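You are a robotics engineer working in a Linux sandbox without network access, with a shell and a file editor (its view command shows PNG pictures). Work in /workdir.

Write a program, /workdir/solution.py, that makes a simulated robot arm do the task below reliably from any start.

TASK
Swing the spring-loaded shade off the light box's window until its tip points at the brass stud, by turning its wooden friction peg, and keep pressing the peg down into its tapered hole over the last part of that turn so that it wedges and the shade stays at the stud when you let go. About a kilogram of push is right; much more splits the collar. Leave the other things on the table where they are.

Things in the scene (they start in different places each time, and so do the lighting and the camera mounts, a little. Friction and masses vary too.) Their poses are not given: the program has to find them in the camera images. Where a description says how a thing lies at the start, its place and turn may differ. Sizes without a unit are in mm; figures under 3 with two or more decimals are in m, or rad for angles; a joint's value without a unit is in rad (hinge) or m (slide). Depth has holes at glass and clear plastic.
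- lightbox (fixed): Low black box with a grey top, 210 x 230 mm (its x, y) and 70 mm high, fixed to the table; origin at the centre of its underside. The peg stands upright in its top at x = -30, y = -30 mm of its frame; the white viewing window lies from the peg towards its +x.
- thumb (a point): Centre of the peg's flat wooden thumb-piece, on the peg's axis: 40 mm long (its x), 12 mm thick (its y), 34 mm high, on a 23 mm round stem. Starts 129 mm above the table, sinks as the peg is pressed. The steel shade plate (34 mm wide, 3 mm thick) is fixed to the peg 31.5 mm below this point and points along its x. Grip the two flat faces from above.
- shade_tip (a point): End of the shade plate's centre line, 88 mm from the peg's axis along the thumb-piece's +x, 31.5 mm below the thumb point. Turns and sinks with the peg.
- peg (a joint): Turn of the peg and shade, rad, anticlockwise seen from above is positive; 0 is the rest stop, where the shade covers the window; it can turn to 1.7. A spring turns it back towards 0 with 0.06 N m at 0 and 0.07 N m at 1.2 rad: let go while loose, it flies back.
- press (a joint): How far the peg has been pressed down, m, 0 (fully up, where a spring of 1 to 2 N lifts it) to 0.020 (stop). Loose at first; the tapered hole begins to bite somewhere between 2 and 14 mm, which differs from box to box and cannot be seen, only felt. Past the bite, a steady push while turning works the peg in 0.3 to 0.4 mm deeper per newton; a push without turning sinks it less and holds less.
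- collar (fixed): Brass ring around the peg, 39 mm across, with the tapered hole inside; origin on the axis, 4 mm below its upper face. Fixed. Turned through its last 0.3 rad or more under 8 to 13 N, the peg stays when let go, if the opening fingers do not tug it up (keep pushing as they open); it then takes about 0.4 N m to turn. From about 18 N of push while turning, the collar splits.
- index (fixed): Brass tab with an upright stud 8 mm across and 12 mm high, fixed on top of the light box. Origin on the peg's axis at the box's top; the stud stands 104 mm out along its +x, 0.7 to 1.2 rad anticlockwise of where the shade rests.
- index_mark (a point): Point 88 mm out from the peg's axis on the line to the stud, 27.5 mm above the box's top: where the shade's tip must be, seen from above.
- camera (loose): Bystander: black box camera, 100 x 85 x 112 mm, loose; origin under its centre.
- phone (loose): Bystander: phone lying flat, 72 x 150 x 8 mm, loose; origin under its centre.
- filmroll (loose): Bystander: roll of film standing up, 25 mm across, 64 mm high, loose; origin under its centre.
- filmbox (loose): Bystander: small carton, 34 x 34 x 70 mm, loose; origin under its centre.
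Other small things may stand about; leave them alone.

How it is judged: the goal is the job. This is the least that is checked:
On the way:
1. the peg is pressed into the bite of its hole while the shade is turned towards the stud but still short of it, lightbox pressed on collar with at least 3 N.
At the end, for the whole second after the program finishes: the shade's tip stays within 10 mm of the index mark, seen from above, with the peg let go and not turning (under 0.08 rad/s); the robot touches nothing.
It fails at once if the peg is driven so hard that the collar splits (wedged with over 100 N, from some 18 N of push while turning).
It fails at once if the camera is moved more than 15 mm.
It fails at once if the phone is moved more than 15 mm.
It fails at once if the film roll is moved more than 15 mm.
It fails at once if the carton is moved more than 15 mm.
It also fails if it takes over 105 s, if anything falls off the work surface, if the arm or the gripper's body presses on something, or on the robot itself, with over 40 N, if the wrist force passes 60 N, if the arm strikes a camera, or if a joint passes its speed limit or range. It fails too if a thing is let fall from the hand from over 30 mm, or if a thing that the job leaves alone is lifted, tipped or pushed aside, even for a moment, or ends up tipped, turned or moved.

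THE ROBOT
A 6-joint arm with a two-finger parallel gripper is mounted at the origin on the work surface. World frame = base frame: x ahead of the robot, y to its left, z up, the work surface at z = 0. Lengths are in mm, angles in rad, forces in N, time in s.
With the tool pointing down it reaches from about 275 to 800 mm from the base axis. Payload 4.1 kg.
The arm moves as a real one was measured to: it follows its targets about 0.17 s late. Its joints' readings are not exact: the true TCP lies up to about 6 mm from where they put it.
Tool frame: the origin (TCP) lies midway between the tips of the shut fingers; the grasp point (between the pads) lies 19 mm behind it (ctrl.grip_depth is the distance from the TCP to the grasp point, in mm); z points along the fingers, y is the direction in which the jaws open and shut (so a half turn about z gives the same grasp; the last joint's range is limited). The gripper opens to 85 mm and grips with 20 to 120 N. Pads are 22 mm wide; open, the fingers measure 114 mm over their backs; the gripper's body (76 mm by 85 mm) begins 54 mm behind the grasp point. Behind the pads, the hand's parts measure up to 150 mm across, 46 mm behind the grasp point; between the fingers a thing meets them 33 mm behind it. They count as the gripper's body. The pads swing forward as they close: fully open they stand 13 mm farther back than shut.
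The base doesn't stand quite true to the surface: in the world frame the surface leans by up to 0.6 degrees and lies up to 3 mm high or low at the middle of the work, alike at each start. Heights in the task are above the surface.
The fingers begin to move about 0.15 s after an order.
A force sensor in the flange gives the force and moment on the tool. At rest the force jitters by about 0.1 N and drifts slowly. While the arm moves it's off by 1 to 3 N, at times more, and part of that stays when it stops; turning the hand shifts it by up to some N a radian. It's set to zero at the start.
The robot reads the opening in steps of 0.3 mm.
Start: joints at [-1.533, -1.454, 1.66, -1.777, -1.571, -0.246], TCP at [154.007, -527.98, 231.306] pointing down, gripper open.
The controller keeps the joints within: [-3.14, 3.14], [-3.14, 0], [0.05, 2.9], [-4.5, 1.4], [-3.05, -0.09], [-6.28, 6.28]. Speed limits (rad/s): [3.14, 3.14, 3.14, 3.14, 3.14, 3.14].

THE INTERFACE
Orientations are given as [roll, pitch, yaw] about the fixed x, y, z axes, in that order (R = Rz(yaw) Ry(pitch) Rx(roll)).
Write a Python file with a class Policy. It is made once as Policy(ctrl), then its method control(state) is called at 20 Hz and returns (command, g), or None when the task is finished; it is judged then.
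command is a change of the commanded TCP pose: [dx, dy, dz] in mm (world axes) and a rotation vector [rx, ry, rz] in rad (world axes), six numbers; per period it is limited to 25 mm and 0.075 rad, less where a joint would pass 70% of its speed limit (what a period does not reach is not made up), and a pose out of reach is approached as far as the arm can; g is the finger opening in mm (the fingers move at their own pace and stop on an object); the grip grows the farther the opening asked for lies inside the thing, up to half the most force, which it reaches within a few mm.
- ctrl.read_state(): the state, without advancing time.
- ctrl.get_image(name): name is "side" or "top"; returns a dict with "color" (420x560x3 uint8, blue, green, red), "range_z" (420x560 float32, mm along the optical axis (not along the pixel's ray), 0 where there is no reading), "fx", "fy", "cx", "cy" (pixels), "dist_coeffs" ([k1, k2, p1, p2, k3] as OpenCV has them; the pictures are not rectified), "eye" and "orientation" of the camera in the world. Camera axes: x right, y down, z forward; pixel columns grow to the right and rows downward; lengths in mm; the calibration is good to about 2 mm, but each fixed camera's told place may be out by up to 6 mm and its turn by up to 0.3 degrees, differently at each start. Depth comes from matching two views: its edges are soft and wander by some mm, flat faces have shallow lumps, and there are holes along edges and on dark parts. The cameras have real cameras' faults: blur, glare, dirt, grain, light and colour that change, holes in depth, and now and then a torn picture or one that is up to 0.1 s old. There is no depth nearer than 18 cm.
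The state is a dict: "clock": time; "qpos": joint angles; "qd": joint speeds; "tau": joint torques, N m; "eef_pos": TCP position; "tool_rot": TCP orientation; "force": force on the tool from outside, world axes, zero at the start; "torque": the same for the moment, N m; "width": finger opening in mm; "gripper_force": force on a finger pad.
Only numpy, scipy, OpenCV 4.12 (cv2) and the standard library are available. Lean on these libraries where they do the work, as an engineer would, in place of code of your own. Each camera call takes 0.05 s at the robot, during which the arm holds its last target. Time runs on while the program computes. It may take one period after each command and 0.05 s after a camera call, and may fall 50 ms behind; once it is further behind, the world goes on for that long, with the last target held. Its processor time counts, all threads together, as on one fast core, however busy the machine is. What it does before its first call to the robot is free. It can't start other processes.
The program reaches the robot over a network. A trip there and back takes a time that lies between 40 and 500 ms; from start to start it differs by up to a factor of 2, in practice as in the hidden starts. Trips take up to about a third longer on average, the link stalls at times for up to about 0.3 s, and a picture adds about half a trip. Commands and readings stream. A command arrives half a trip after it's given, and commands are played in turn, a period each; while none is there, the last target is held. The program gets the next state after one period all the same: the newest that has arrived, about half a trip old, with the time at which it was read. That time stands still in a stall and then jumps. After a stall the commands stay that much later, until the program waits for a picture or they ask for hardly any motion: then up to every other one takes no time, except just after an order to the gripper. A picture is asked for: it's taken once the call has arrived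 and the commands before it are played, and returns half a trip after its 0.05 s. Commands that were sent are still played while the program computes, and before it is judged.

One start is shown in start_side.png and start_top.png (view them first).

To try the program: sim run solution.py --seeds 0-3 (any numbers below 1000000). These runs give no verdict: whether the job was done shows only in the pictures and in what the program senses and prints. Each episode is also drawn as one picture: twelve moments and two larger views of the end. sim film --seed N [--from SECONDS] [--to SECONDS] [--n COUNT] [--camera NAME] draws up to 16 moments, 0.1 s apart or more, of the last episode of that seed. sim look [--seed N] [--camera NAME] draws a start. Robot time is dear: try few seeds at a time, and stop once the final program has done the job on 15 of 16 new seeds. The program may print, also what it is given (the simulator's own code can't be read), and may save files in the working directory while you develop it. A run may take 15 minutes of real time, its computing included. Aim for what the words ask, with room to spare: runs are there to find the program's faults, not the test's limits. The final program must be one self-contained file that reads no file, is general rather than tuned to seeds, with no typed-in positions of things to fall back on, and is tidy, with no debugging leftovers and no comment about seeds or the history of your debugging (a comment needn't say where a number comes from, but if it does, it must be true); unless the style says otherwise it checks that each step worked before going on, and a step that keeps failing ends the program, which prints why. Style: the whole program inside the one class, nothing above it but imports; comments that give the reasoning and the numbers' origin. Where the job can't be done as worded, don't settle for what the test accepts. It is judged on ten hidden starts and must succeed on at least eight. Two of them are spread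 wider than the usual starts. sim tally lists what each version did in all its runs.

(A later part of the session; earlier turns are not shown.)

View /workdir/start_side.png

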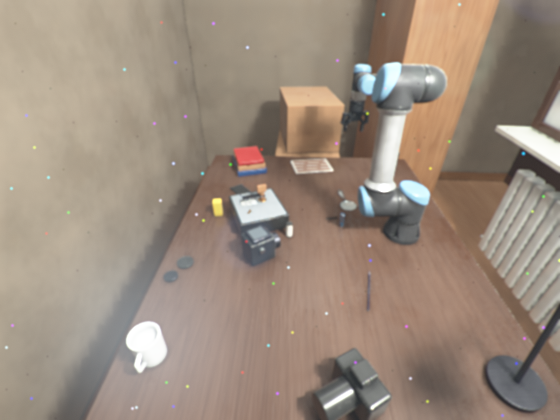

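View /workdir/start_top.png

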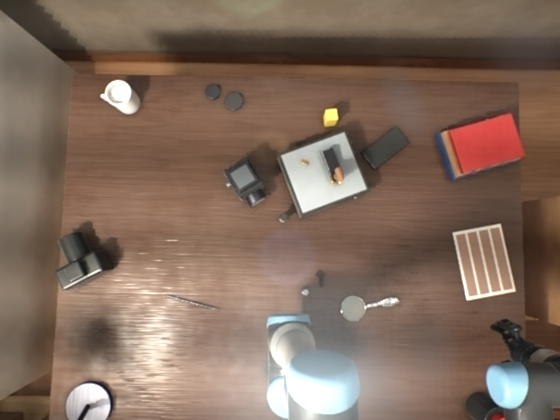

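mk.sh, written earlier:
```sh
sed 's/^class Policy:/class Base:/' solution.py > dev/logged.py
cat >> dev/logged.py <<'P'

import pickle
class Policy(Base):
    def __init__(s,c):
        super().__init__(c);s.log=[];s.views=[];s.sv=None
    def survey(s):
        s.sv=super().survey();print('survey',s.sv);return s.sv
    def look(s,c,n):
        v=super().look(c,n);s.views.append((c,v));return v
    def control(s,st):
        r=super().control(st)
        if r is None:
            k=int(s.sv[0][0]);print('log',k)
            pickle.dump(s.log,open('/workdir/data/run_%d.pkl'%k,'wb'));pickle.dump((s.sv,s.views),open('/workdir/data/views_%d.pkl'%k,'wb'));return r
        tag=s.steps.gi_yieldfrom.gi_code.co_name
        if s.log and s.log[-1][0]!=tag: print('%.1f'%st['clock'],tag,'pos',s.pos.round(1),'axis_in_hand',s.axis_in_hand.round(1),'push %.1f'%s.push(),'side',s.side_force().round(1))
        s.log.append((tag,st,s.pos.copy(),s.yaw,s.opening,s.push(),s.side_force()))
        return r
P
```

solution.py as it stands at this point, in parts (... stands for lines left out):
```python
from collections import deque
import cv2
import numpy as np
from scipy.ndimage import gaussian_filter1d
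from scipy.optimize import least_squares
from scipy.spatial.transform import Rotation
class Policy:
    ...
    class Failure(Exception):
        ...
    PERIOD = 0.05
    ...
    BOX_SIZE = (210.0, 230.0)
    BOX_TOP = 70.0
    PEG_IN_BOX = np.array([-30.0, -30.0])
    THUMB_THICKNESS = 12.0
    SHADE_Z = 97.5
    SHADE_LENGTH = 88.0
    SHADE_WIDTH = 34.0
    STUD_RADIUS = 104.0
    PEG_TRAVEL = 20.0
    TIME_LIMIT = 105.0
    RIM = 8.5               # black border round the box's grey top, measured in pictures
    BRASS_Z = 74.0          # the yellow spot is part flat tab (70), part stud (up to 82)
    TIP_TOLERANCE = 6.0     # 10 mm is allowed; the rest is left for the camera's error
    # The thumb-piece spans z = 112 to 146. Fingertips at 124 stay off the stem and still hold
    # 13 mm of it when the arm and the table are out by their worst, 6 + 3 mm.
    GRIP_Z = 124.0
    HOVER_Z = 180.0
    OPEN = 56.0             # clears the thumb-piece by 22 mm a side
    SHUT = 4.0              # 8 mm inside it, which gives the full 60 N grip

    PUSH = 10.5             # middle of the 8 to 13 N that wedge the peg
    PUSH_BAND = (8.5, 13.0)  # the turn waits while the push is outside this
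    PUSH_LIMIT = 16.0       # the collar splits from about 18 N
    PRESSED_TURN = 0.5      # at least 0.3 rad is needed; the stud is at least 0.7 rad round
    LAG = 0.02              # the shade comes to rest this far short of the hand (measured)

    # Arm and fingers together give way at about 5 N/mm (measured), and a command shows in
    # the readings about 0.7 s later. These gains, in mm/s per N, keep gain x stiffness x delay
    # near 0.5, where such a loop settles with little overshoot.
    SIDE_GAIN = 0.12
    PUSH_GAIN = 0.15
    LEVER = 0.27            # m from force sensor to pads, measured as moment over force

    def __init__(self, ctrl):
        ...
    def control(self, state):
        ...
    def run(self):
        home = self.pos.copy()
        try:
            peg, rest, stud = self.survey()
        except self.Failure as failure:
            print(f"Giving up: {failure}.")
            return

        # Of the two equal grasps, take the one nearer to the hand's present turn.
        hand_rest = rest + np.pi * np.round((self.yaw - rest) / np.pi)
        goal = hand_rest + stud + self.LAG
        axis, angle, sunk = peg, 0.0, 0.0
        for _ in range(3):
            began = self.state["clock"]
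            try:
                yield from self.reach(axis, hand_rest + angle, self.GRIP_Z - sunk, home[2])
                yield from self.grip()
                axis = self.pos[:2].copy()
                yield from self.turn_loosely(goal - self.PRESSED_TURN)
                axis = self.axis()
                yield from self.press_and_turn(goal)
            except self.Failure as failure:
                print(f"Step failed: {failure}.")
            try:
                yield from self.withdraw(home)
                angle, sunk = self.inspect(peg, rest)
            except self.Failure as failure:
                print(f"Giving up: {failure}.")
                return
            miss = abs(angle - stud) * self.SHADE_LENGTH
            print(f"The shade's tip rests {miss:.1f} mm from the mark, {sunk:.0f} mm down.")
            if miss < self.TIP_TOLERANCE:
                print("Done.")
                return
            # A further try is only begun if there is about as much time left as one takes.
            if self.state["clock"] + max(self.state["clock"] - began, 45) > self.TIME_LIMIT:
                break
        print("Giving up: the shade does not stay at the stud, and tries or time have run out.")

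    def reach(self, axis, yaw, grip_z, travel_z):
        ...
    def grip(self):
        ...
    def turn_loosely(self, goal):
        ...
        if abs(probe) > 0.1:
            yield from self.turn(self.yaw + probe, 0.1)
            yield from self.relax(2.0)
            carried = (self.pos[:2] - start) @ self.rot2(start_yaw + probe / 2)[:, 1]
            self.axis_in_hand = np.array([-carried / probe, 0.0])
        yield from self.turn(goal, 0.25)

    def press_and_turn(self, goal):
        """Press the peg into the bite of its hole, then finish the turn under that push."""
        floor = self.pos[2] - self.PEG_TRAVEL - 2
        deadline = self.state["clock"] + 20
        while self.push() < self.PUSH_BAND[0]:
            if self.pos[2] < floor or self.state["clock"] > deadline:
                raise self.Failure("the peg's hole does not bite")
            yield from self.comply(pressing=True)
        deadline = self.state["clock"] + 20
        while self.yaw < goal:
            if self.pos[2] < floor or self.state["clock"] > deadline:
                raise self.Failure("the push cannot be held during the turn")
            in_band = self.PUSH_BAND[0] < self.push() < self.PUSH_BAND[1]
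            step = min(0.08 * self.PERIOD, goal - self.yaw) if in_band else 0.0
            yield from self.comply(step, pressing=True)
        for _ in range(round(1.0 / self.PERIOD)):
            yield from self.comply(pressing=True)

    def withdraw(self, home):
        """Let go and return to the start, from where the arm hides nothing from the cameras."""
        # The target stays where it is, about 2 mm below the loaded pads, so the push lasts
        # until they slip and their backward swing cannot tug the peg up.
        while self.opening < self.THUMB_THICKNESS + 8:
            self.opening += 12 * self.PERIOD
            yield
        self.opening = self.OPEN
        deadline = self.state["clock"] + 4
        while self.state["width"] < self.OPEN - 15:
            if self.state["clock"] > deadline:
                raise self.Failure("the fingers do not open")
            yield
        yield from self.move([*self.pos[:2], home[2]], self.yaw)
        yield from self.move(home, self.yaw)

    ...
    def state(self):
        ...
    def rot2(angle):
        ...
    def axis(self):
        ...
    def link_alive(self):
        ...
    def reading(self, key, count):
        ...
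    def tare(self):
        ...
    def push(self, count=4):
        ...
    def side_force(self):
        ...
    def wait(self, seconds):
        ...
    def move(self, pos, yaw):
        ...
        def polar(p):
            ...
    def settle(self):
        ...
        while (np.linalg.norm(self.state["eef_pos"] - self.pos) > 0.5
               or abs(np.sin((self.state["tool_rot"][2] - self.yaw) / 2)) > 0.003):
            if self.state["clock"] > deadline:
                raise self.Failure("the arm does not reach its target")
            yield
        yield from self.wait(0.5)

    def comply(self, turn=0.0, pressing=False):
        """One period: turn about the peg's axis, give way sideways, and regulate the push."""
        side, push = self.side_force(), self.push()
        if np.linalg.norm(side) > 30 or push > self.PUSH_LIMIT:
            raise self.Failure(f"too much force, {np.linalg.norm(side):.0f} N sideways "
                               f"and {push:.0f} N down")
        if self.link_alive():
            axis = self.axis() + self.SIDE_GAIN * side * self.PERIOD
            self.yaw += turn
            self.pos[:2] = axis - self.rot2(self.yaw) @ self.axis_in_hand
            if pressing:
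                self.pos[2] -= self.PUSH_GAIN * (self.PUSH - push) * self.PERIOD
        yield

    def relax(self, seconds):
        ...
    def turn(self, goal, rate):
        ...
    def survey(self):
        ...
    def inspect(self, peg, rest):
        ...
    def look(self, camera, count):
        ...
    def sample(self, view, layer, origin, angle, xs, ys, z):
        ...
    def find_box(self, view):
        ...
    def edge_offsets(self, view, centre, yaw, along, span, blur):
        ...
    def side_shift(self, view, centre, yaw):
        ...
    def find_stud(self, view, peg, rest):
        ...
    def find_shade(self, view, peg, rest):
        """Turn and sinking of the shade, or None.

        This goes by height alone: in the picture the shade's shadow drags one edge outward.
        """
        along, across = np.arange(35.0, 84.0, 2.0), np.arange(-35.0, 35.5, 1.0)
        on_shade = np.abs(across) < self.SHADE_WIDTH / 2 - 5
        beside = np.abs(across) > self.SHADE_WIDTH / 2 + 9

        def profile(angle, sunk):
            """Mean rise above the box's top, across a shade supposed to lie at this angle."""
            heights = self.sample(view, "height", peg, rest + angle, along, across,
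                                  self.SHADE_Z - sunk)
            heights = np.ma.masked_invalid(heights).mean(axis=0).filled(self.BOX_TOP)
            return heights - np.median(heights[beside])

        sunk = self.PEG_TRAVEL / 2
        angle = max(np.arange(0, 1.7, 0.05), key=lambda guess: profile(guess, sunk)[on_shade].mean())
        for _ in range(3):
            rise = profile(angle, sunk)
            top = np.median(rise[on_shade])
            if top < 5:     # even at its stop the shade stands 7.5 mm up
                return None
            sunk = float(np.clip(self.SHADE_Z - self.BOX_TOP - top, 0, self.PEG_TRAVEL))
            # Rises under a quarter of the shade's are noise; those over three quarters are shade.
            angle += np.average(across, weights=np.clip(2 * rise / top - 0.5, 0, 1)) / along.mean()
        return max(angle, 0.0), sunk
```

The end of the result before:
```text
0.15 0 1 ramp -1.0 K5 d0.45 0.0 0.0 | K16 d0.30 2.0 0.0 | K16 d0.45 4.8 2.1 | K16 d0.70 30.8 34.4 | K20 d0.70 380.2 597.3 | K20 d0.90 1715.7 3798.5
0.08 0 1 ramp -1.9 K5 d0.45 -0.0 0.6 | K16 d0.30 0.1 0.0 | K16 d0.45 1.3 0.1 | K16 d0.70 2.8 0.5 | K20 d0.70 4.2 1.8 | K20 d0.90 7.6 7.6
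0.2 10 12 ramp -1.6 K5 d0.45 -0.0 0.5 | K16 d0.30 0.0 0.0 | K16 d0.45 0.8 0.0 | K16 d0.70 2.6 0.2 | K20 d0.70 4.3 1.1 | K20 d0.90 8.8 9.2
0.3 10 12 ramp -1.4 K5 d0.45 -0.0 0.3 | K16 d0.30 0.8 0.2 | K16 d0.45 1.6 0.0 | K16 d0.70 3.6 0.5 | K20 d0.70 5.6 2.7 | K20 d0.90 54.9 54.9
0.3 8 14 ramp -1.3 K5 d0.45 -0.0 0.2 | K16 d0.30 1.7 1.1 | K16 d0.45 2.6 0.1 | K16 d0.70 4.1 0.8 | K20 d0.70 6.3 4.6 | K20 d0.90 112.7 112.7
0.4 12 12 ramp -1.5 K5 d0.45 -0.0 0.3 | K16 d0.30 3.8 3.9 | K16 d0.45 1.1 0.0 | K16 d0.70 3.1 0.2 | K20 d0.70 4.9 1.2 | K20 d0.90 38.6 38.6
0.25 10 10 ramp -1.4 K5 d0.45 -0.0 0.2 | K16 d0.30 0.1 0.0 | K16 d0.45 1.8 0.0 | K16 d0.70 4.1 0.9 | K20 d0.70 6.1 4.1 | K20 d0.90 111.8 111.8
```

```bash
cd /workdir; python3 - <<'E'
s=open('solution.py').read()
def rep(a,b):
    global s
    assert s.count(a)==1,a
    s=s.replace(a,b)
rep(s[s.index("    PUSH = 10.5"):s.index("    PRESSED_TURN")],'''    # 8 to 13 N wedge the peg. While it sinks the push trails its target by about 1 N, so a
    # target of 11 gives the kilogram asked for. The turn waits while it is outside the band.
    PUSH = 11.0
    PUSH_BAND = (8.5, 13.0)
    PUSH_LIMIT = 16.0       # the collar splits from about 18 N
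''')
rep(s[s.index("    # Arm and fingers together"):s.index("    LEVER =")],'''    # A command shows in the readings some 0.7 s later, and a force loop rings once gain x
    # stiffness x delay passes 1. Measured stiffness is about 5 N/mm sideways and up to
    # 16 N/mm down on a wedged peg. The gains are in mm/s per N.
    SIDE_GAIN = 0.12
    PUSH_GAIN = 0.07
''')
rep('''                yield from self.press_and_turn(goal)
''','''                # A shade that stayed out is wedged already; any other must be sunk to its bite.
                if angle < 0.2:
                    yield from self.find_bite()
                yield from self.press_and_turn(goal)
''')
rep(s[s.index("    def press_and_turn"):s.index("    def withdraw")],'''    def find_bite(self):
        """Sink the loose peg until it resists with more than its spring's 1 to 2 N."""
        floor = self.pos[2] - self.PEG_TRAVEL
        while self.push() < 4.5:
            if self.pos[2] < floor:
                raise self.Failure("the peg's hole does not bite")
            # A fresh bite takes about 5 N/mm, so at this speed the delay adds under 5 N.
            yield from self.comply(sink=1.2)

    def press_and_turn(self, goal):
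        """Finish the turn under a steady push, slowly enough for the arm to follow the peg in."""
        deadline = self.state["clock"] + 25
        while goal - self.yaw > 1e-6:
            if self.state["clock"] > deadline:
                raise self.Failure("the push cannot be held during the turn")
            in_band = self.PUSH_BAND[0] < self.push() < self.PUSH_BAND[1]
            yield from self.press(min(0.06 * self.PERIOD, goal - self.yaw) if in_band else 0.0)
        # The arm is late: the push is kept up until it has finished the turn.
        for _ in range(round(1.0 / self.PERIOD)):
            yield from self.press(0.0)

''')
rep('''    def comply(self, turn=0.0, pressing=False):
        """One period: turn about the peg's axis, give way sideways, and regulate the push."""
''','''    def comply(self, turn=0.0, sink=0.0, side_gain=SIDE_GAIN):
        """One period: turn about the peg's axis, sink at a speed, and give way sideways."""
''')
rep("self.SIDE_GAIN * side *","side_gain * side *")
rep('''            if pressing:
                self.pos[2] -= self.PUSH_GAIN * (self.PUSH - push) * self.PERIOD
        yield
''','''            self.pos[2] -= sink * self.PERIOD
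        yield

    def press(self, turn):
        """One period with the push regulated.

        Pushing bends the arm sideways too, so the side loop is slowed to keep the two apart.
        """
        sink = self.PUSH_GAIN * (self.PUSH - self.push())
        yield from self.comply(turn, sink, self.SIDE_GAIN / 3)
''')
rep("about 2 mm below the loaded pads","1 to 2 mm below the loaded pads")
open('solution.py','w').write(s)
E
sh dev/mk.sh
cp dev/logged.py dev/t2.py; cat >> dev/t2.py <<'E'
L=Policy
class Policy(L):
    n=0
    def press_and_turn(s,goal):
        s.n+=1
        yield from super().press_and_turn(goal-(.15 if s.n==1 else 0))
E
sim run dev/t2.py --seeds 5; sim run dev/logged.py --seeds 11;sim run dev/logged.py --seeds 25; python3 dev/plot.py data/run_449.pkl; python3 dev/ends.py 449 592 472
```

View /workdir/pics/p.png

View /workdir/pics/a.png

```text
seed 5: ran (87.83 s, 0.34 s of it while the program computed)
  peaks (forces smoothed over 0.04 s; joint_speed as a share of its limit): {'wrist_N': 11.58, 'joint_speed': 0.23}
  printed:
    survey (array([449.4217895 , 133.39818761]), np.float64(5.760586788340581), 0.9099091066996051)
    10.8 grip pos [449.4 133.4 124. ] axis_in_hand [0. 0.] push 0.0 side [-0.  0.]
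    19.8 turn_loosely pos [449.4 133.5 124. ] axis_in_hand [0. 0.] push 1.2 side [-0.1  0.1]
    24.8 find_bite pos [449.1 132.3 123.9] axis_in_hand [2.7 0. ] push 1.1 side [-0.  -0.5]
    28.3 press_and_turn pos [449.  132.3 119.7] axis_in_hand [2.7 0. ] push 4.7 side [-1.4 -0.1]
    36.7 withdraw pos [448.7 131.3 118.5] axis_in_hand [2.7 0. ] push 10.6 side [-0.8  0.1]
    The shade's tip rests 13.6 mm from the mark, 4 mm down.
    43.1 reach pos [ 154.4 -527.8  231.3] axis_in_hand [2.7 0. ] push -0.2 side [-0.3 -0.7]
    53.5 grip pos [451.8 132.1 120.1] axis_in_hand [2.7 0. ] push 0.1 side [-0.  0.]
    62.9 turn_loosely pos [451.6 132.2 120.1] axis_in_hand [0. 0.] push 2.3 side [-0.1  0.2]
    67.4 press_and_turn pos [451.6 132.4 120.1] axis_in_hand [0.5 0. ] push 3.1 side [-0.  0.]
    78.5 withdraw pos [451.1 132.1 118.8] axis_in_hand [0.5 0. ] push 11.1 side [-0.6  0.2]
    The shade's tip rests 1.1 mm from the mark, 6 mm down.
    Done.
    log 449
seed 5 drawn, picture: /workdir/pics/film_17_5.png
1 run
seed 11: ran (48.98 s, 0.08 s of it while the program computed)
  peaks (forces smoothed over 0.04 s; joint_speed as a share of its limit): {'wrist_N': 11.23, 'joint_speed': 0.21}
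  printed:
    survey (array([593.18531499, -62.50550921]), np.float64(5.382490266010456), 1.0190920955727945)
    9.6 grip pos [593.2 -62.5 124. ] axis_in_hand [0. 0.] push 0.1 side [0. 0.]
    18.2 turn_loosely pos [596.8 -59.5 124. ] axis_in_hand [0. 0.] push 0.3 side [0.4 0.7]
    23.6 find_bite pos [595.1 -62.  123.9] axis_in_hand [5.3 0. ] push 0.2 side [-0.6 -1.4]
    28.3 press_and_turn pos [595.  -62.2 118.4] axis_in_hand [5.3 0. ] push 4.8 side [-1.6  0.4]
    40.5 withdraw pos [594.2 -64.9 116.7] axis_in_hand [5.3 0. ] push 10.1 side [-0.3 -0.8]
    The shade's tip rests 1.0 mm from the mark, 6 mm down.
    Done.
    log 593
seed 11 drawn, picture: /workdir/pics/film_18_11.png
1 run
seed 25: ran (44.88 s, 0.07 s of it while the program computed)
  peaks (forces smoothed over 0.04 s; joint_speed as a share of its limit): {'wrist_N': 11.15, 'joint_speed': 0.22}
  printed:
    survey (array([ 472.2816325 , -240.01659031]), np.float64(6.15557198023387), 0.8611729013389414)
    9.0 grip pos [ 472.3 -240.   124. ] axis_in_hand [0. 0.] push 0.1 side [-0. -0.]
    17.8 turn_loosely pos [ 471.9 -242.2  124. ] axis_in_hand [0. 0.] push 0.3 side [-0.2 -0.7]
    22.6 find_bite pos [ 472.  -244.5  123.9] axis_in_hand [5.7 0. ] push 1.1 side [-0.1 -0.5]
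    25.7 press_and_turn pos [ 471.9 -244.5  120.2] axis_in_hand [5.7 0. ] push 4.6 side [-1.3  1. ]
    37.2 withdraw pos [ 472.9 -246.6  118.7] axis_in_hand [5.7 0. ] push 10.6 side [-0.6  0.4]
    The shade's tip rests 1.7 mm from the mark, 4 mm down.
    Done.
    log 472
seed 25 drawn, picture: /workdir/pics/film_19_25.png
1 run
449 stud 0.91 miss +1.1 push last .3: 8.9 9.8 11.1 after release 0.4 min -0.1 max side 3.5 offset [ 1.7 -1.3]
Traceback (most recent call last):
  File "/workdir/dev/ends.py", line 6, in <module>
    (peg,rest,a),V=pickle.load(open('data/views_%s.pkl'%k,'rb'));v=V[-1][1]
                               ~~~~^^^^^^^^^^^^^^^^^^^^^^^^^^^^
FileNotFoundError: [Errno 2] No such file or directory: 'data/views_592.pkl'
```

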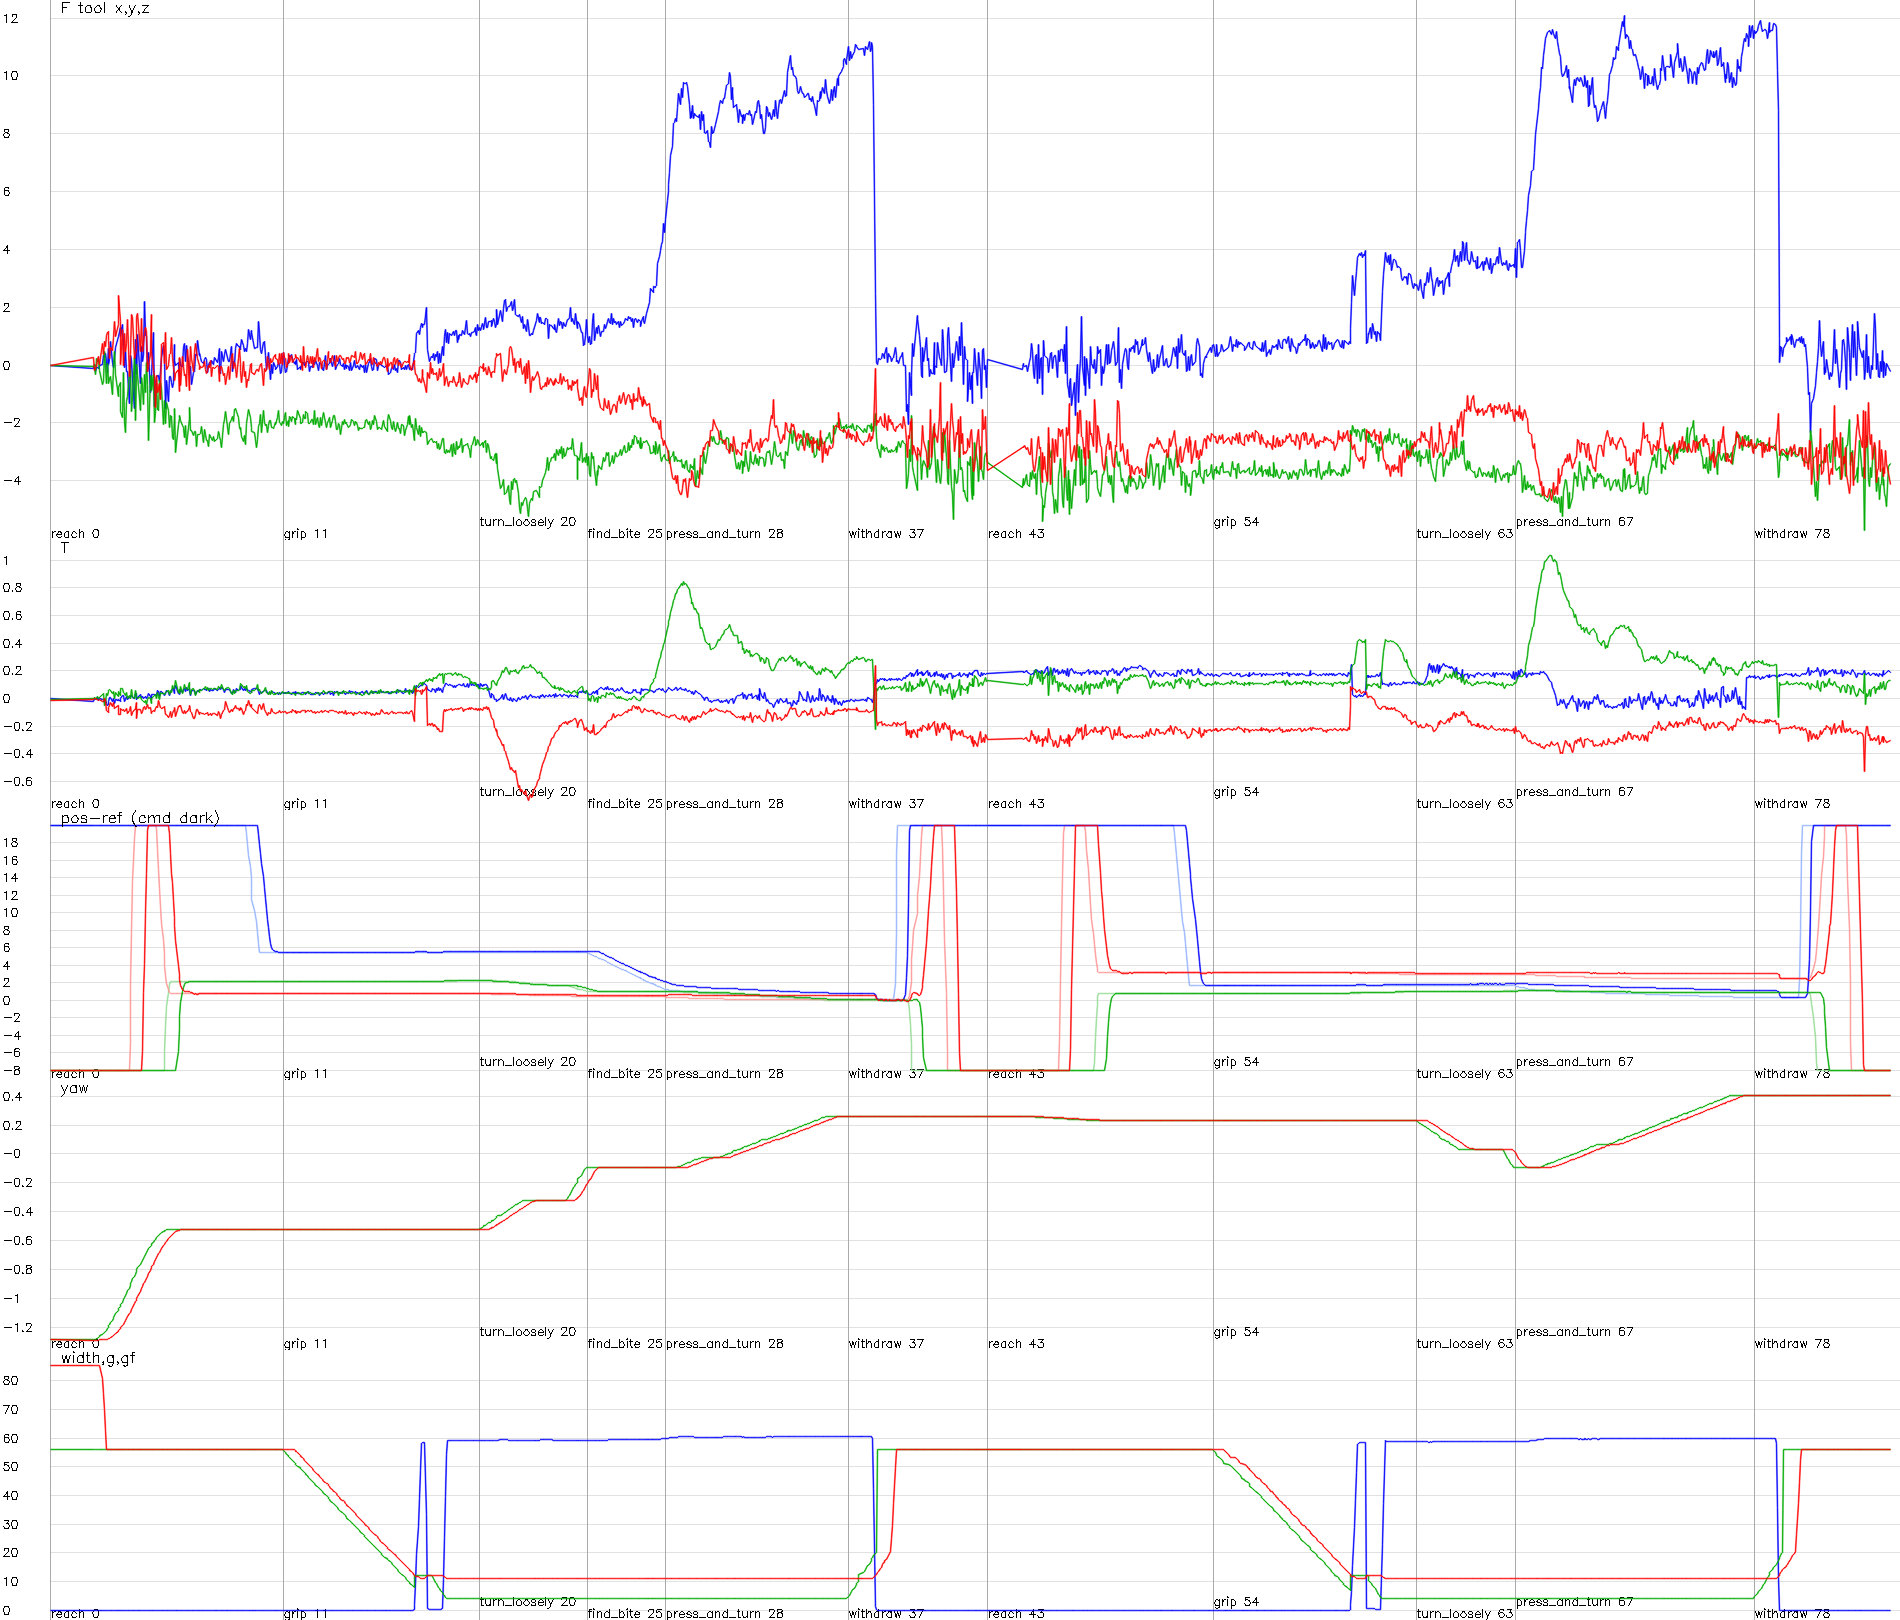

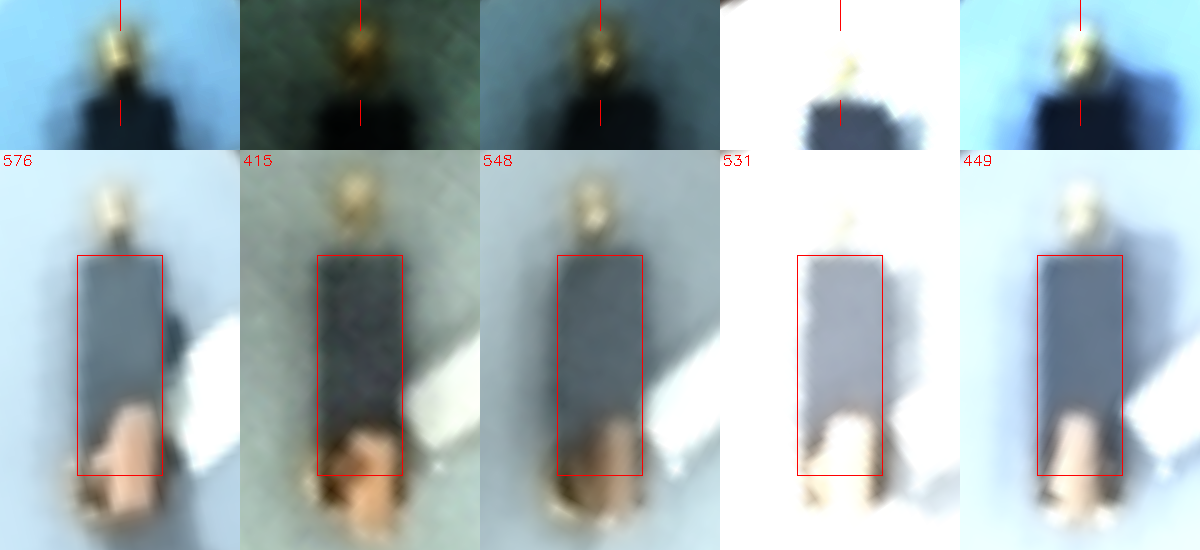

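```bash
cd /workdir; python3 dev/ends.py 593 472; python3 - <<'E'
s=open('solution.py').read()
a=s.index("    # 8 to 13 N wedge the peg.");b=s.index("    PUSH_LIMIT")
s=s[:a]+'''    # 8 to 13 N wedge the peg. While it sinks the push trails its target by 1 to 2 N, which
    # leaves the kilogram asked for. The turn waits while the push is outside the band.
    PUSH = 11.5
    PUSH_BAND = (9.0, 13.0)
'''+s[b:]
s=s.replace('''        angle = max(np.arange(0, 1.7, 0.05), key=lambda guess: profile(guess, sunk)[on_shade].mean())
''','''        guesses = np.arange(0, 1.7, 0.05)
        angle = max(guesses, key=lambda guess: profile(guess, sunk)[on_shade].mean())
''')
open('solution.py','w').write(s)
E
sed -n 1,290p solution.py; sim run solution.py --seeds 100-103
```

```text
593 stud 1.02 miss +1.0 push last .3: 8.4 9.5 10.4 after release -0.8 min -1.2 max side 7.7 offset [ 1.  -2.4]
472 stud 0.86 miss -1.7 push last .3: 8.4 9.6 10.8 after release 0.2 min 0.1 max side 9.4 offset [ 0.6 -6.6]
from collections import deque

import cv2
import numpy as np
from scipy.ndimage import gaussian_filter1d
from scipy.optimize import least_squares
from scipy.spatial.transform import Rotation


class Policy:
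    """Turn the light box's shade to its stud and wedge the peg there.

    The cameras give the peg, the shade's rest direction and the stud. Directions are good to
    about 0.01 rad, but camera and arm may disagree on place by over 10 mm, so the peg's axis
    is found by touch. The last part of the turn is made under a regulated push; then the arm
    withdraws and the top camera checks that the shade has stayed.

    Each step is a generator that sets the target (pos, yaw, opening) and yields once a period.
    Units are mm, rad, N and s; moments are in N m.
    """

    class Failure(Exception):
        """A step did not work; the message says why."""

    PERIOD = 0.05

    # Sizes from the task description.
    BOX_SIZE = (210.0, 230.0)
    BOX_TOP = 70.0
    PEG_IN_BOX = np.array([-30.0, -30.0])
    THUMB_THICKNESS = 12.0
    SHADE_Z = 97.5
    SHADE_LENGTH = 88.0
    SHADE_WIDTH = 34.0
    STUD_RADIUS = 104.0
    PEG_TRAVEL = 20.0
    TIME_LIMIT = 105.0

    RIM = 8.5               # black border round the box's grey top, measured in pictures
    BRASS_Z = 74.0          # the yellow spot is part flat tab (70), part stud (up to 82)
    TIP_TOLERANCE = 6.0     # 10 mm is allowed; the rest is left for the camera's error

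    # The thumb-piece spans z = 112 to 146. Fingertips at 124 stay off the stem and still hold
    # 13 mm of it when the arm and the table are out by their worst, 6 + 3 mm.
    GRIP_Z = 124.0
    HOVER_Z = 180.0
    OPEN = 56.0             # clears the thumb-piece by 22 mm a side
    SHUT = 4.0              # 8 mm inside it, which gives the full 60 N grip

    # 8 to 13 N wedge the peg. While it sinks the push trails its target by 1 to 2 N, which
    # leaves the kilogram asked for. The turn waits while the push is outside the band.
    PUSH = 11.5
    PUSH_BAND = (9.0, 13.0)
    PUSH_LIMIT = 16.0       # the collar splits from about 18 N
    PRESSED_TURN = 0.5      # at least 0.3 rad is needed; the stud is at least 0.7 rad round
    LAG = 0.02              # the shade comes to rest this far short of the hand (measured)

    # A command shows in the readings some 0.7 s later, and a force loop rings once gain x
    # stiffness x delay passes 1. Measured stiffness is about 5 N/mm sideways and up to
    # 16 N/mm down on a wedged peg. The gains are in mm/s per N.
    SIDE_GAIN = 0.12
    PUSH_GAIN = 0.07
    LEVER = 0.27            # m from force sensor to pads, measured as moment over force

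    def __init__(self, ctrl):
        self.ctrl = ctrl
        self.states = deque(maxlen=10)
        self.steps = self.run()
        self.pos = self.yaw = None
        self.opening = self.OPEN
        self.force_zero, self.moment_zero = np.zeros(3), np.zeros(3)
        self.axis_in_hand = np.zeros(2)     # peg's axis from the TCP, in the hand's level frame

    def control(self, state):
        self.states.append(state)
        if self.pos is None:
            self.pos, self.yaw = np.array(state["eef_pos"], float), float(state["tool_rot"][2])
        pos, yaw = self.pos.copy(), self.yaw
        try:
            next(self.steps)
        except StopIteration:
            return None
        return np.array([*(self.pos - pos), 0.0, 0.0, self.yaw - yaw]), self.opening

    # ---------------------------------------------------------------- the job

    def run(self):
        home = self.pos.copy()
        try:
            peg, rest, stud = self.survey()
        except self.Failure as failure:
            print(f"Giving up: {failure}.")
            return

        # Of the two equal grasps, take the one nearer to the hand's present turn.
        hand_rest = rest + np.pi * np.round((self.yaw - rest) / np.pi)
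        goal = hand_rest + stud + self.LAG
        axis, angle, sunk = peg, 0.0, 0.0
        for _ in range(3):
            began = self.state["clock"]
            try:
                yield from self.reach(axis, hand_rest + angle, self.GRIP_Z - sunk, home[2])
                yield from self.grip()
                axis = self.pos[:2].copy()
                yield from self.turn_loosely(goal - self.PRESSED_TURN)
                axis = self.axis()
                # A shade that stayed out is wedged already; any other must be sunk to its bite.
                if angle < 0.2:
                    yield from self.find_bite()
                yield from self.press_and_turn(goal)
            except self.Failure as failure:
                print(f"Step failed: {failure}.")
            try:
                yield from self.withdraw(home)
                angle, sunk = self.inspect(peg, rest)
            except self.Failure as failure:
                print(f"Giving up: {failure}.")
                return
            miss = abs(angle - stud) * self.SHADE_LENGTH
            print(f"The shade's tip rests {miss:.1f} mm from the mark, {sunk:.0f} mm down.")
            if miss < self.TIP_TOLERANCE:
                print("Done.")
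                return
            # A further try is only begun if there is about as much time left as one takes.
            if self.state["clock"] + max(self.state["clock"] - began, 45) > self.TIME_LIMIT:
                break
        print("Giving up: the shade does not stay at the stud, and tries or time have run out.")

    def reach(self, axis, yaw, grip_z, travel_z):
        """Bring the open fingers down on either side of the thumb-piece."""
        yield from self.move([*axis, travel_z], yaw)
        yield from self.move([*axis, self.HOVER_Z], yaw)
        yield from self.settle()
        self.tare()
        while self.pos[2] > grip_z:
            # 10 N is well above the sensor's error in motion.
            if self.push(2) > 10:
                raise self.Failure("the fingers met something on the way down")
            if self.link_alive():
                self.pos[2] = max(grip_z, self.pos[2] - 25 * self.PERIOD)
            yield
        yield from self.settle()
        self.tare()

    def grip(self):
        """Close slowly until one pad touches, centre the hand on the thumb-piece, and grip."""
        while self.state["gripper_force"] < 0.6:
            if self.state["width"] < self.THUMB_THICKNESS - 4:
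                raise self.Failure("there is no thumb-piece between the fingers")
            if self.link_alive():
                self.opening = max(self.SHUT, self.opening - 8 * self.PERIOD)
            yield
        # The opening at first touch gives the size of the offset, the force its side.
        touch = max(self.state["width"], self.THUMB_THICKNESS)
        self.opening = touch
        across = self.rot2(self.yaw)[:, 1]
        yield from self.wait(0.2)
        offset = np.sign(self.side_force() @ across) * (touch - self.THUMB_THICKNESS) / 2
        yield from self.move(self.pos + [*(offset * across), 0], self.yaw)
        self.axis_in_hand = np.zeros(2)
        while self.opening > self.SHUT:
            self.opening = max(self.SHUT, self.opening - 12 * self.PERIOD)
            yield
        yield from self.relax(1.5)
        width, force = self.state["width"], self.state["gripper_force"]
        if abs(width - self.THUMB_THICKNESS) > 3 or force < 30:
            raise self.Failure(f"bad grip, {width:.1f} mm wide with {force:.0f} N")

    def turn_loosely(self, goal):
        """Turn to where the push begins, finding the peg's axis on the way.

        The grip centres the hand across the thumb-piece but not along it. A hand that is r
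        off the axis and gives way to the peg is carried r times the turn sideways, so a slow
        first 0.2 rad reveals r.
        """
        start, start_yaw = self.pos[:2].copy(), self.yaw
        probe = np.clip(goal - self.yaw, -0.2, 0.2)
        if abs(probe) > 0.1:
            yield from self.turn(self.yaw + probe, 0.1)
            yield from self.relax(2.0)
            carried = (self.pos[:2] - start) @ self.rot2(start_yaw + probe / 2)[:, 1]
            self.axis_in_hand = np.array([-carried / probe, 0.0])
        yield from self.turn(goal, 0.25)

    def find_bite(self):
        """Sink the loose peg until it resists with more than its spring's 1 to 2 N."""
        floor = self.pos[2] - self.PEG_TRAVEL
        while self.push() < 4.5:
            if self.pos[2] < floor:
                raise self.Failure("the peg's hole does not bite")
            # A fresh bite takes about 5 N/mm, so at this speed the delay adds under 5 N.
            yield from self.comply(sink=1.2)

    def press_and_turn(self, goal):
        """Finish the turn under a steady push, slowly enough for the arm to follow the peg in."""
        deadline = self.state["clock"] + 25
        while goal - self.yaw > 1e-6:
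            if self.state["clock"] > deadline:
                raise self.Failure("the push cannot be held during the turn")
            in_band = self.PUSH_BAND[0] < self.push() < self.PUSH_BAND[1]
            yield from self.press(min(0.06 * self.PERIOD, goal - self.yaw) if in_band else 0.0)
        # The arm is late: the push is kept up until it has finished the turn.
        for _ in range(round(1.0 / self.PERIOD)):
            yield from self.press(0.0)

    def withdraw(self, home):
        """Let go and return to the start, from where the arm hides nothing from the cameras."""
        # The target stays where it is, 1 to 2 mm below the loaded pads, so the push lasts
        # until they slip and their backward swing cannot tug the peg up.
        while self.opening < self.THUMB_THICKNESS + 8:
            self.opening += 12 * self.PERIOD
            yield
        self.opening = self.OPEN
        deadline = self.state["clock"] + 4
        while self.state["width"] < self.OPEN - 15:
            if self.state["clock"] > deadline:
                raise self.Failure("the fingers do not open")
            yield
        yield from self.move([*self.pos[:2], home[2]], self.yaw)
        yield from self.move(home, self.yaw)

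    # ---------------------------------------------------------------- motion and touch

    @property
    def state(self):
        return self.states[-1]

    @staticmethod
    def rot2(angle):
        c, s = np.cos(angle), np.sin(angle)
        return np.array([[c, -s], [s, c]])

    def axis(self):
        return self.pos[:2] + self.rot2(self.yaw) @ self.axis_in_hand

    def link_alive(self):
        """False in a stall, when steps taken on an old reading would only pile up."""
        return self.state["clock"] > self.states[-3]["clock"]

    def reading(self, key, count):
        return np.mean([state[key] for state in list(self.states)[-count:]], axis=0)

    def tare(self):
        self.force_zero, self.moment_zero = self.reading("force", 8), self.reading("torque", 8)

    def push(self, count=4):
        return (self.reading("force", count) - self.force_zero)[2]

    def side_force(self):
        """Level force on the pads, from the moment.

        Turning the hand shifts the level force reading by some 8 N/rad (measured), but the
        moment only by what 1 N/rad at the pads would give. The upright force hardly shifts.
        """
        moment = self.reading("torque", 2) - self.moment_zero
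        return np.array([-moment[1], moment[0]]) / self.LEVER

    def wait(self, seconds):
        for _ in range(round(seconds / self.PERIOD)):
            yield

    def move(self, pos, yaw):
        """Ease to a pose along an arc round the base, which keeps the hand within reach."""
        def polar(p):
            return np.array([np.hypot(p[0], p[1]), np.arctan2(p[1], p[0]), p[2]])

        start, end, start_yaw = polar(self.pos), polar(pos), self.yaw
        change = end - start
        length = np.linalg.norm(change * [1, max(start[0], end[0]), 1])
        # A mean 240 mm/s peaks at 19 mm a period, 0.6 rad/s at 0.047 rad: inside the limits.
        count = int(np.ceil(max(0.6, length / 240, abs(yaw - start_yaw) / 0.6) / self.PERIOD))
        for share in (1 - np.cos(np.pi * np.arange(1, count + 1) / count)) / 2:
            radius, bearing, z = start + share * change
            self.pos = np.array([radius * np.cos(bearing), radius * np.sin(bearing), z])
            self.yaw = start_yaw + share * (yaw - start_yaw)
            yield

    def settle(self):
        """Wait for the arm to arrive, and then long enough for a quiet force reading."""
        deadline = self.state["clock"] + 4
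        while (np.linalg.norm(self.state["eef_pos"] - self.pos) > 0.5
               or abs(np.sin((self.state["tool_rot"][2] - self.yaw) / 2)) > 0.003):
            if self.state["clock"] > deadline:
                raise self.Failure("the arm does not reach its target")
            yield
        yield from self.wait(0.5)

    def comply(self, turn=0.0, sink=0.0, side_gain=SIDE_GAIN):
        """One period: turn about the peg's axis, sink at a speed, and give way sideways."""
        side, push = self.side_force(), self.push()
seed 100: ran (58.05 s, 0.12 s of it while the program computed)
  peaks (forces smoothed over 0.04 s; joint_speed as a share of its limit): {'wrist_N': 11.24, 'joint_speed': 0.25}
  printed:
    The shade's tip rests 0.6 mm from the mark, 15 mm down.
    Done.
seed 101: ran (49.98 s, 0.21 s of it while the program computed)
  peaks (forces smoothed over 0.04 s; joint_speed as a share of its limit): {'wrist_N': 11.64, 'joint_speed': 0.47}
  printed:
    The shade's tip rests 0.1 mm from the mark, 7 mm down.
    Done.
seed 102: ran (54.48 s, 0.23 s of it while the program computed)
  peaks (forces smoothed over 0.04 s; joint_speed as a share of its limit): {'wrist_N': 11.59, 'joint_speed': 0.23}
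  printed:
    The shade's tip rests 0.6 mm from the mark, 12 mm down.
    Done.
seed 103: ran (54.53 s, 0.07 s of it while the program computed)
  peaks (forces smoothed over 0.04 s; joint_speed as a share of its limit): {'wrist_N': 11.55, 'joint_speed': 0.25}
  printed:
    The shade's tip rests 1.2 mm from the mark, 15 mm down.
    Done.
seed 100 drawn, picture: /workdir/pics/film_23_100.png
seed 101 drawn, picture: /workdir/pics/film_23_101.png
seed 102 drawn, picture: /workdir/pics/film_23_102.png
seed 103 drawn, picture: /workdir/pics/film_23_103.png
4 run
```

```bash
cd /workdir; for r in 104-107 108-111 112-115; do sim run solution.py --seeds $r | grep -v -e drawn -e printed; done; sim tally; python3 - <<'E'
import cv2,glob,numpy as np
out=[]
for s in range(100,116):
    im=cv2.imread(sorted(glob.glob('pics/film_*_%d.png'%s))[-1])[675:,:600]
    hsv=cv2.cvtColor(im,cv2.COLOR_BGR2HSV);m=((hsv[...,1]<40)&(hsv[...,2]>110)).astype(np.uint8);m[:60]=0;m[330:]=0;m[:,:130]=0;m[:,470:]=0
    m=cv2.morphologyEx(m,cv2.MORPH_OPEN,np.ones((7,7)));n,l,st,c=cv2.connectedComponentsWithStats(m);k=1+st[1:,4].argmax()
    u,v=st[k,0]+st[k,2]//2,st[k,1]+st[k,3]//2
    o=cv2.resize(cv2.getRectSubPix(im,(100,100),(float(u),float(v))),(450,450),interpolation=cv2.INTER_CUBIC);cv2.putText(o,str(s),(5,25),0,.8,(0,255,255),2);out.append(o)
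cv2.imwrite('pics/a.png',np.vstack([np.hstack(out[i:i+4]) for i in range(0,16,4)]))
E
```

View /workdir/pics/a.png

```text
seed 104: ran (51.48 s, 0.19 s of it while the program computed)
  peaks (forces smoothed over 0.04 s; joint_speed as a share of its limit): {'wrist_N': 11.24, 'joint_speed': 0.23}
    The shade's tip rests 0.6 mm from the mark, 7 mm down.
    Done.
seed 105: ran (51.01 s, 0.14 s of it while the program computed)
  peaks (forces smoothed over 0.04 s; joint_speed as a share of its limit): {'wrist_N': 11.47, 'joint_speed': 0.22}
    The shade's tip rests 1.0 mm from the mark, 9 mm down.
    Done.
seed 106: ran (58.71 s, 0.05 s of it while the program computed)
  peaks (forces smoothed over 0.04 s; joint_speed as a share of its limit): {'wrist_N': 11.66, 'joint_speed': 0.24}
    The shade's tip rests 2.1 mm from the mark, 17 mm down.
    Done.
seed 107: ran (51.05 s, 0.09 s of it while the program computed)
  peaks (forces smoothed over 0.04 s; joint_speed as a share of its limit): {'wrist_N': 11.35, 'joint_speed': 0.22}
    The shade's tip rests 4.0 mm from the mark, 11 mm down.
    Done.
4 run
seed 108: ran (51.13 s, 0.16 s of it while the program computed)
  peaks (forces smoothed over 0.04 s; joint_speed as a share of its limit): {'wrist_N': 11.57, 'joint_speed': 0.22}
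    The shade's tip rests 0.9 mm from the mark, 6 mm down.
    Done.
seed 109: ran (54.11 s, 0.23 s of it while the program computed)
  peaks (forces smoothed over 0.04 s; joint_speed as a share of its limit): {'wrist_N': 12.17, 'joint_speed': 0.23}
    The shade's tip rests 0.4 mm from the mark, 13 mm down.
    Done.
seed 110: ran (51.05 s, 0.11 s of it while the program computed)
  peaks (forces smoothed over 0.04 s; joint_speed as a share of its limit): {'wrist_N': 11.22, 'joint_speed': 0.24}
    The shade's tip rests 1.1 mm from the mark, 6 mm down.
    Done.
seed 111: ran (55.31 s, 0.12 s of it while the program computed)
  peaks (forces smoothed over 0.04 s; joint_speed as a share of its limit): {'wrist_N': 12.64, 'joint_speed': 0.24}
    The shade's tip rests 1.0 mm from the mark, 14 mm down.
    Done.
4 run
seed 112: ran (49.19 s, 0.12 s of it while the program computed)
  peaks (forces smoothed over 0.04 s; joint_speed as a share of its limit): {'wrist_N': 11.53, 'joint_speed': 0.22}
    The shade's tip rests 2.7 mm from the mark, 7 mm down.
    Done.
seed 113: ran (52.43 s, 0.29 s of it while the program computed)
  peaks (forces smoothed over 0.04 s; joint_speed as a share of its limit): {'wrist_N': 11.41, 'joint_speed': 0.21}
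    The shade's tip rests 0.9 mm from the mark, 9 mm down.
    Done.
seed 114: ran (53.23 s, 0.08 s of it while the program computed)
  peaks (forces smoothed over 0.04 s; joint_speed as a share of its limit): {'wrist_N': 12.01, 'joint_speed': 0.21}
    The shade's tip rests 0.2 mm from the mark, 12 mm down.
    Done.
seed 115: ran (47.91 s, 0.42 s of it while the program computed)
  peaks (forces smoothed over 0.04 s; joint_speed as a share of its limit): {'wrist_N': 11.01, 'joint_speed': 0.23}
    The shade's tip rests 0.6 mm from the mark, 3 mm down.
    Done.
4 run
version 1, dev/cap.py: 6 runs, on seeds 0-5; peak wrist force 0 N, highest fall 0 mm, largest shift of a thing to be left alone 0 mm
version 2, dev/exp.py: 1 runs, on seeds 0; peak wrist force 13 N, highest fall 0 mm, largest shift of a thing to be left alone 0 mm
version 3, dev/cap.py: 3 runs, on seeds 11,18,25; peak wrist force 0 N, highest fall 0 mm, largest shift of a thing to be left alone 0 mm
version 4, dev/logged.py: 4 runs, on seeds 1-3,18; peak wrist force 12 N, highest fall 0 mm, largest shift of a thing to be left alone 0 mm
version 5, dev/t1.py: 1 runs, on seeds 4; peak wrist force 12 N, highest fall 0 mm, largest shift of a thing to be left alone 0 mm
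version 6, dev/t2.py: 1 runs, on seeds 5; peak wrist force 15 N, highest fall 0 mm, largest shift of a thing to be left alone 0 mm
version 7, dev/t2.py: 1 runs, on seeds 5; peak wrist force 12 N, highest fall 0 mm, largest shift of a thing to be left alone 0 mm
version 8, dev/logged.py: 2 runs, on seeds 11,25; peak wrist force 11 N, highest fall 0 mm, largest shift of a thing to be left alone 0 mm
version 9, solution.py as it stands: 16 runs, on seeds 100-115; peak wrist force 13 N, highest fall 0 mm, largest shift of a thing to be left alone 0 mm
```

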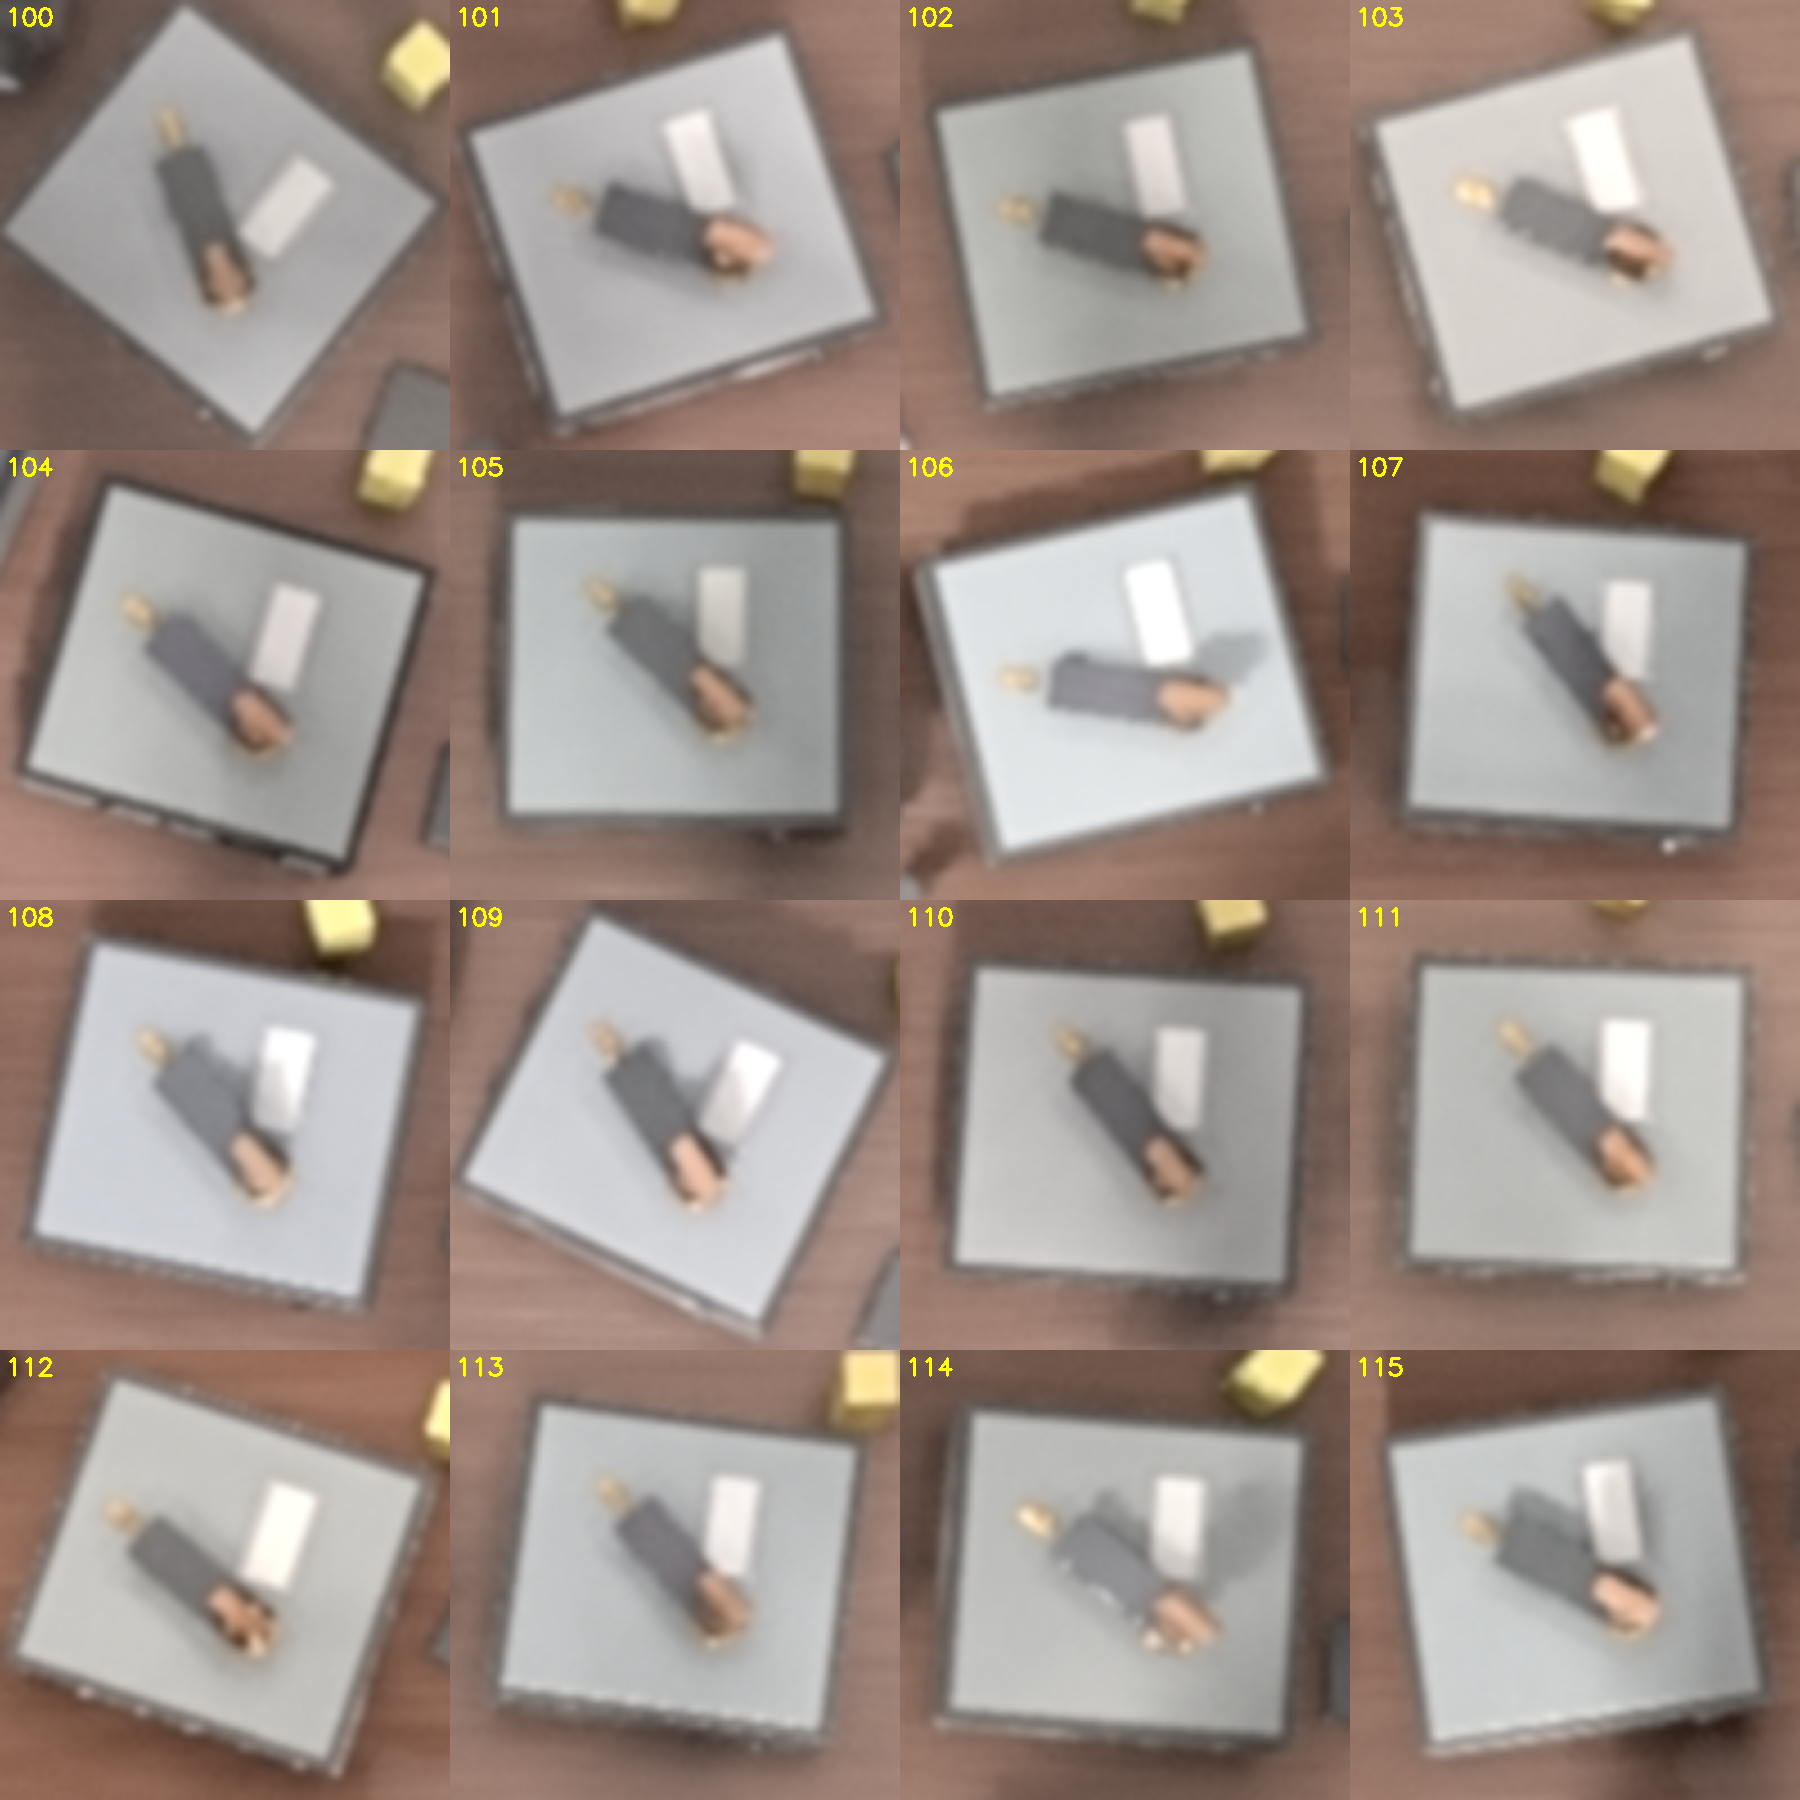

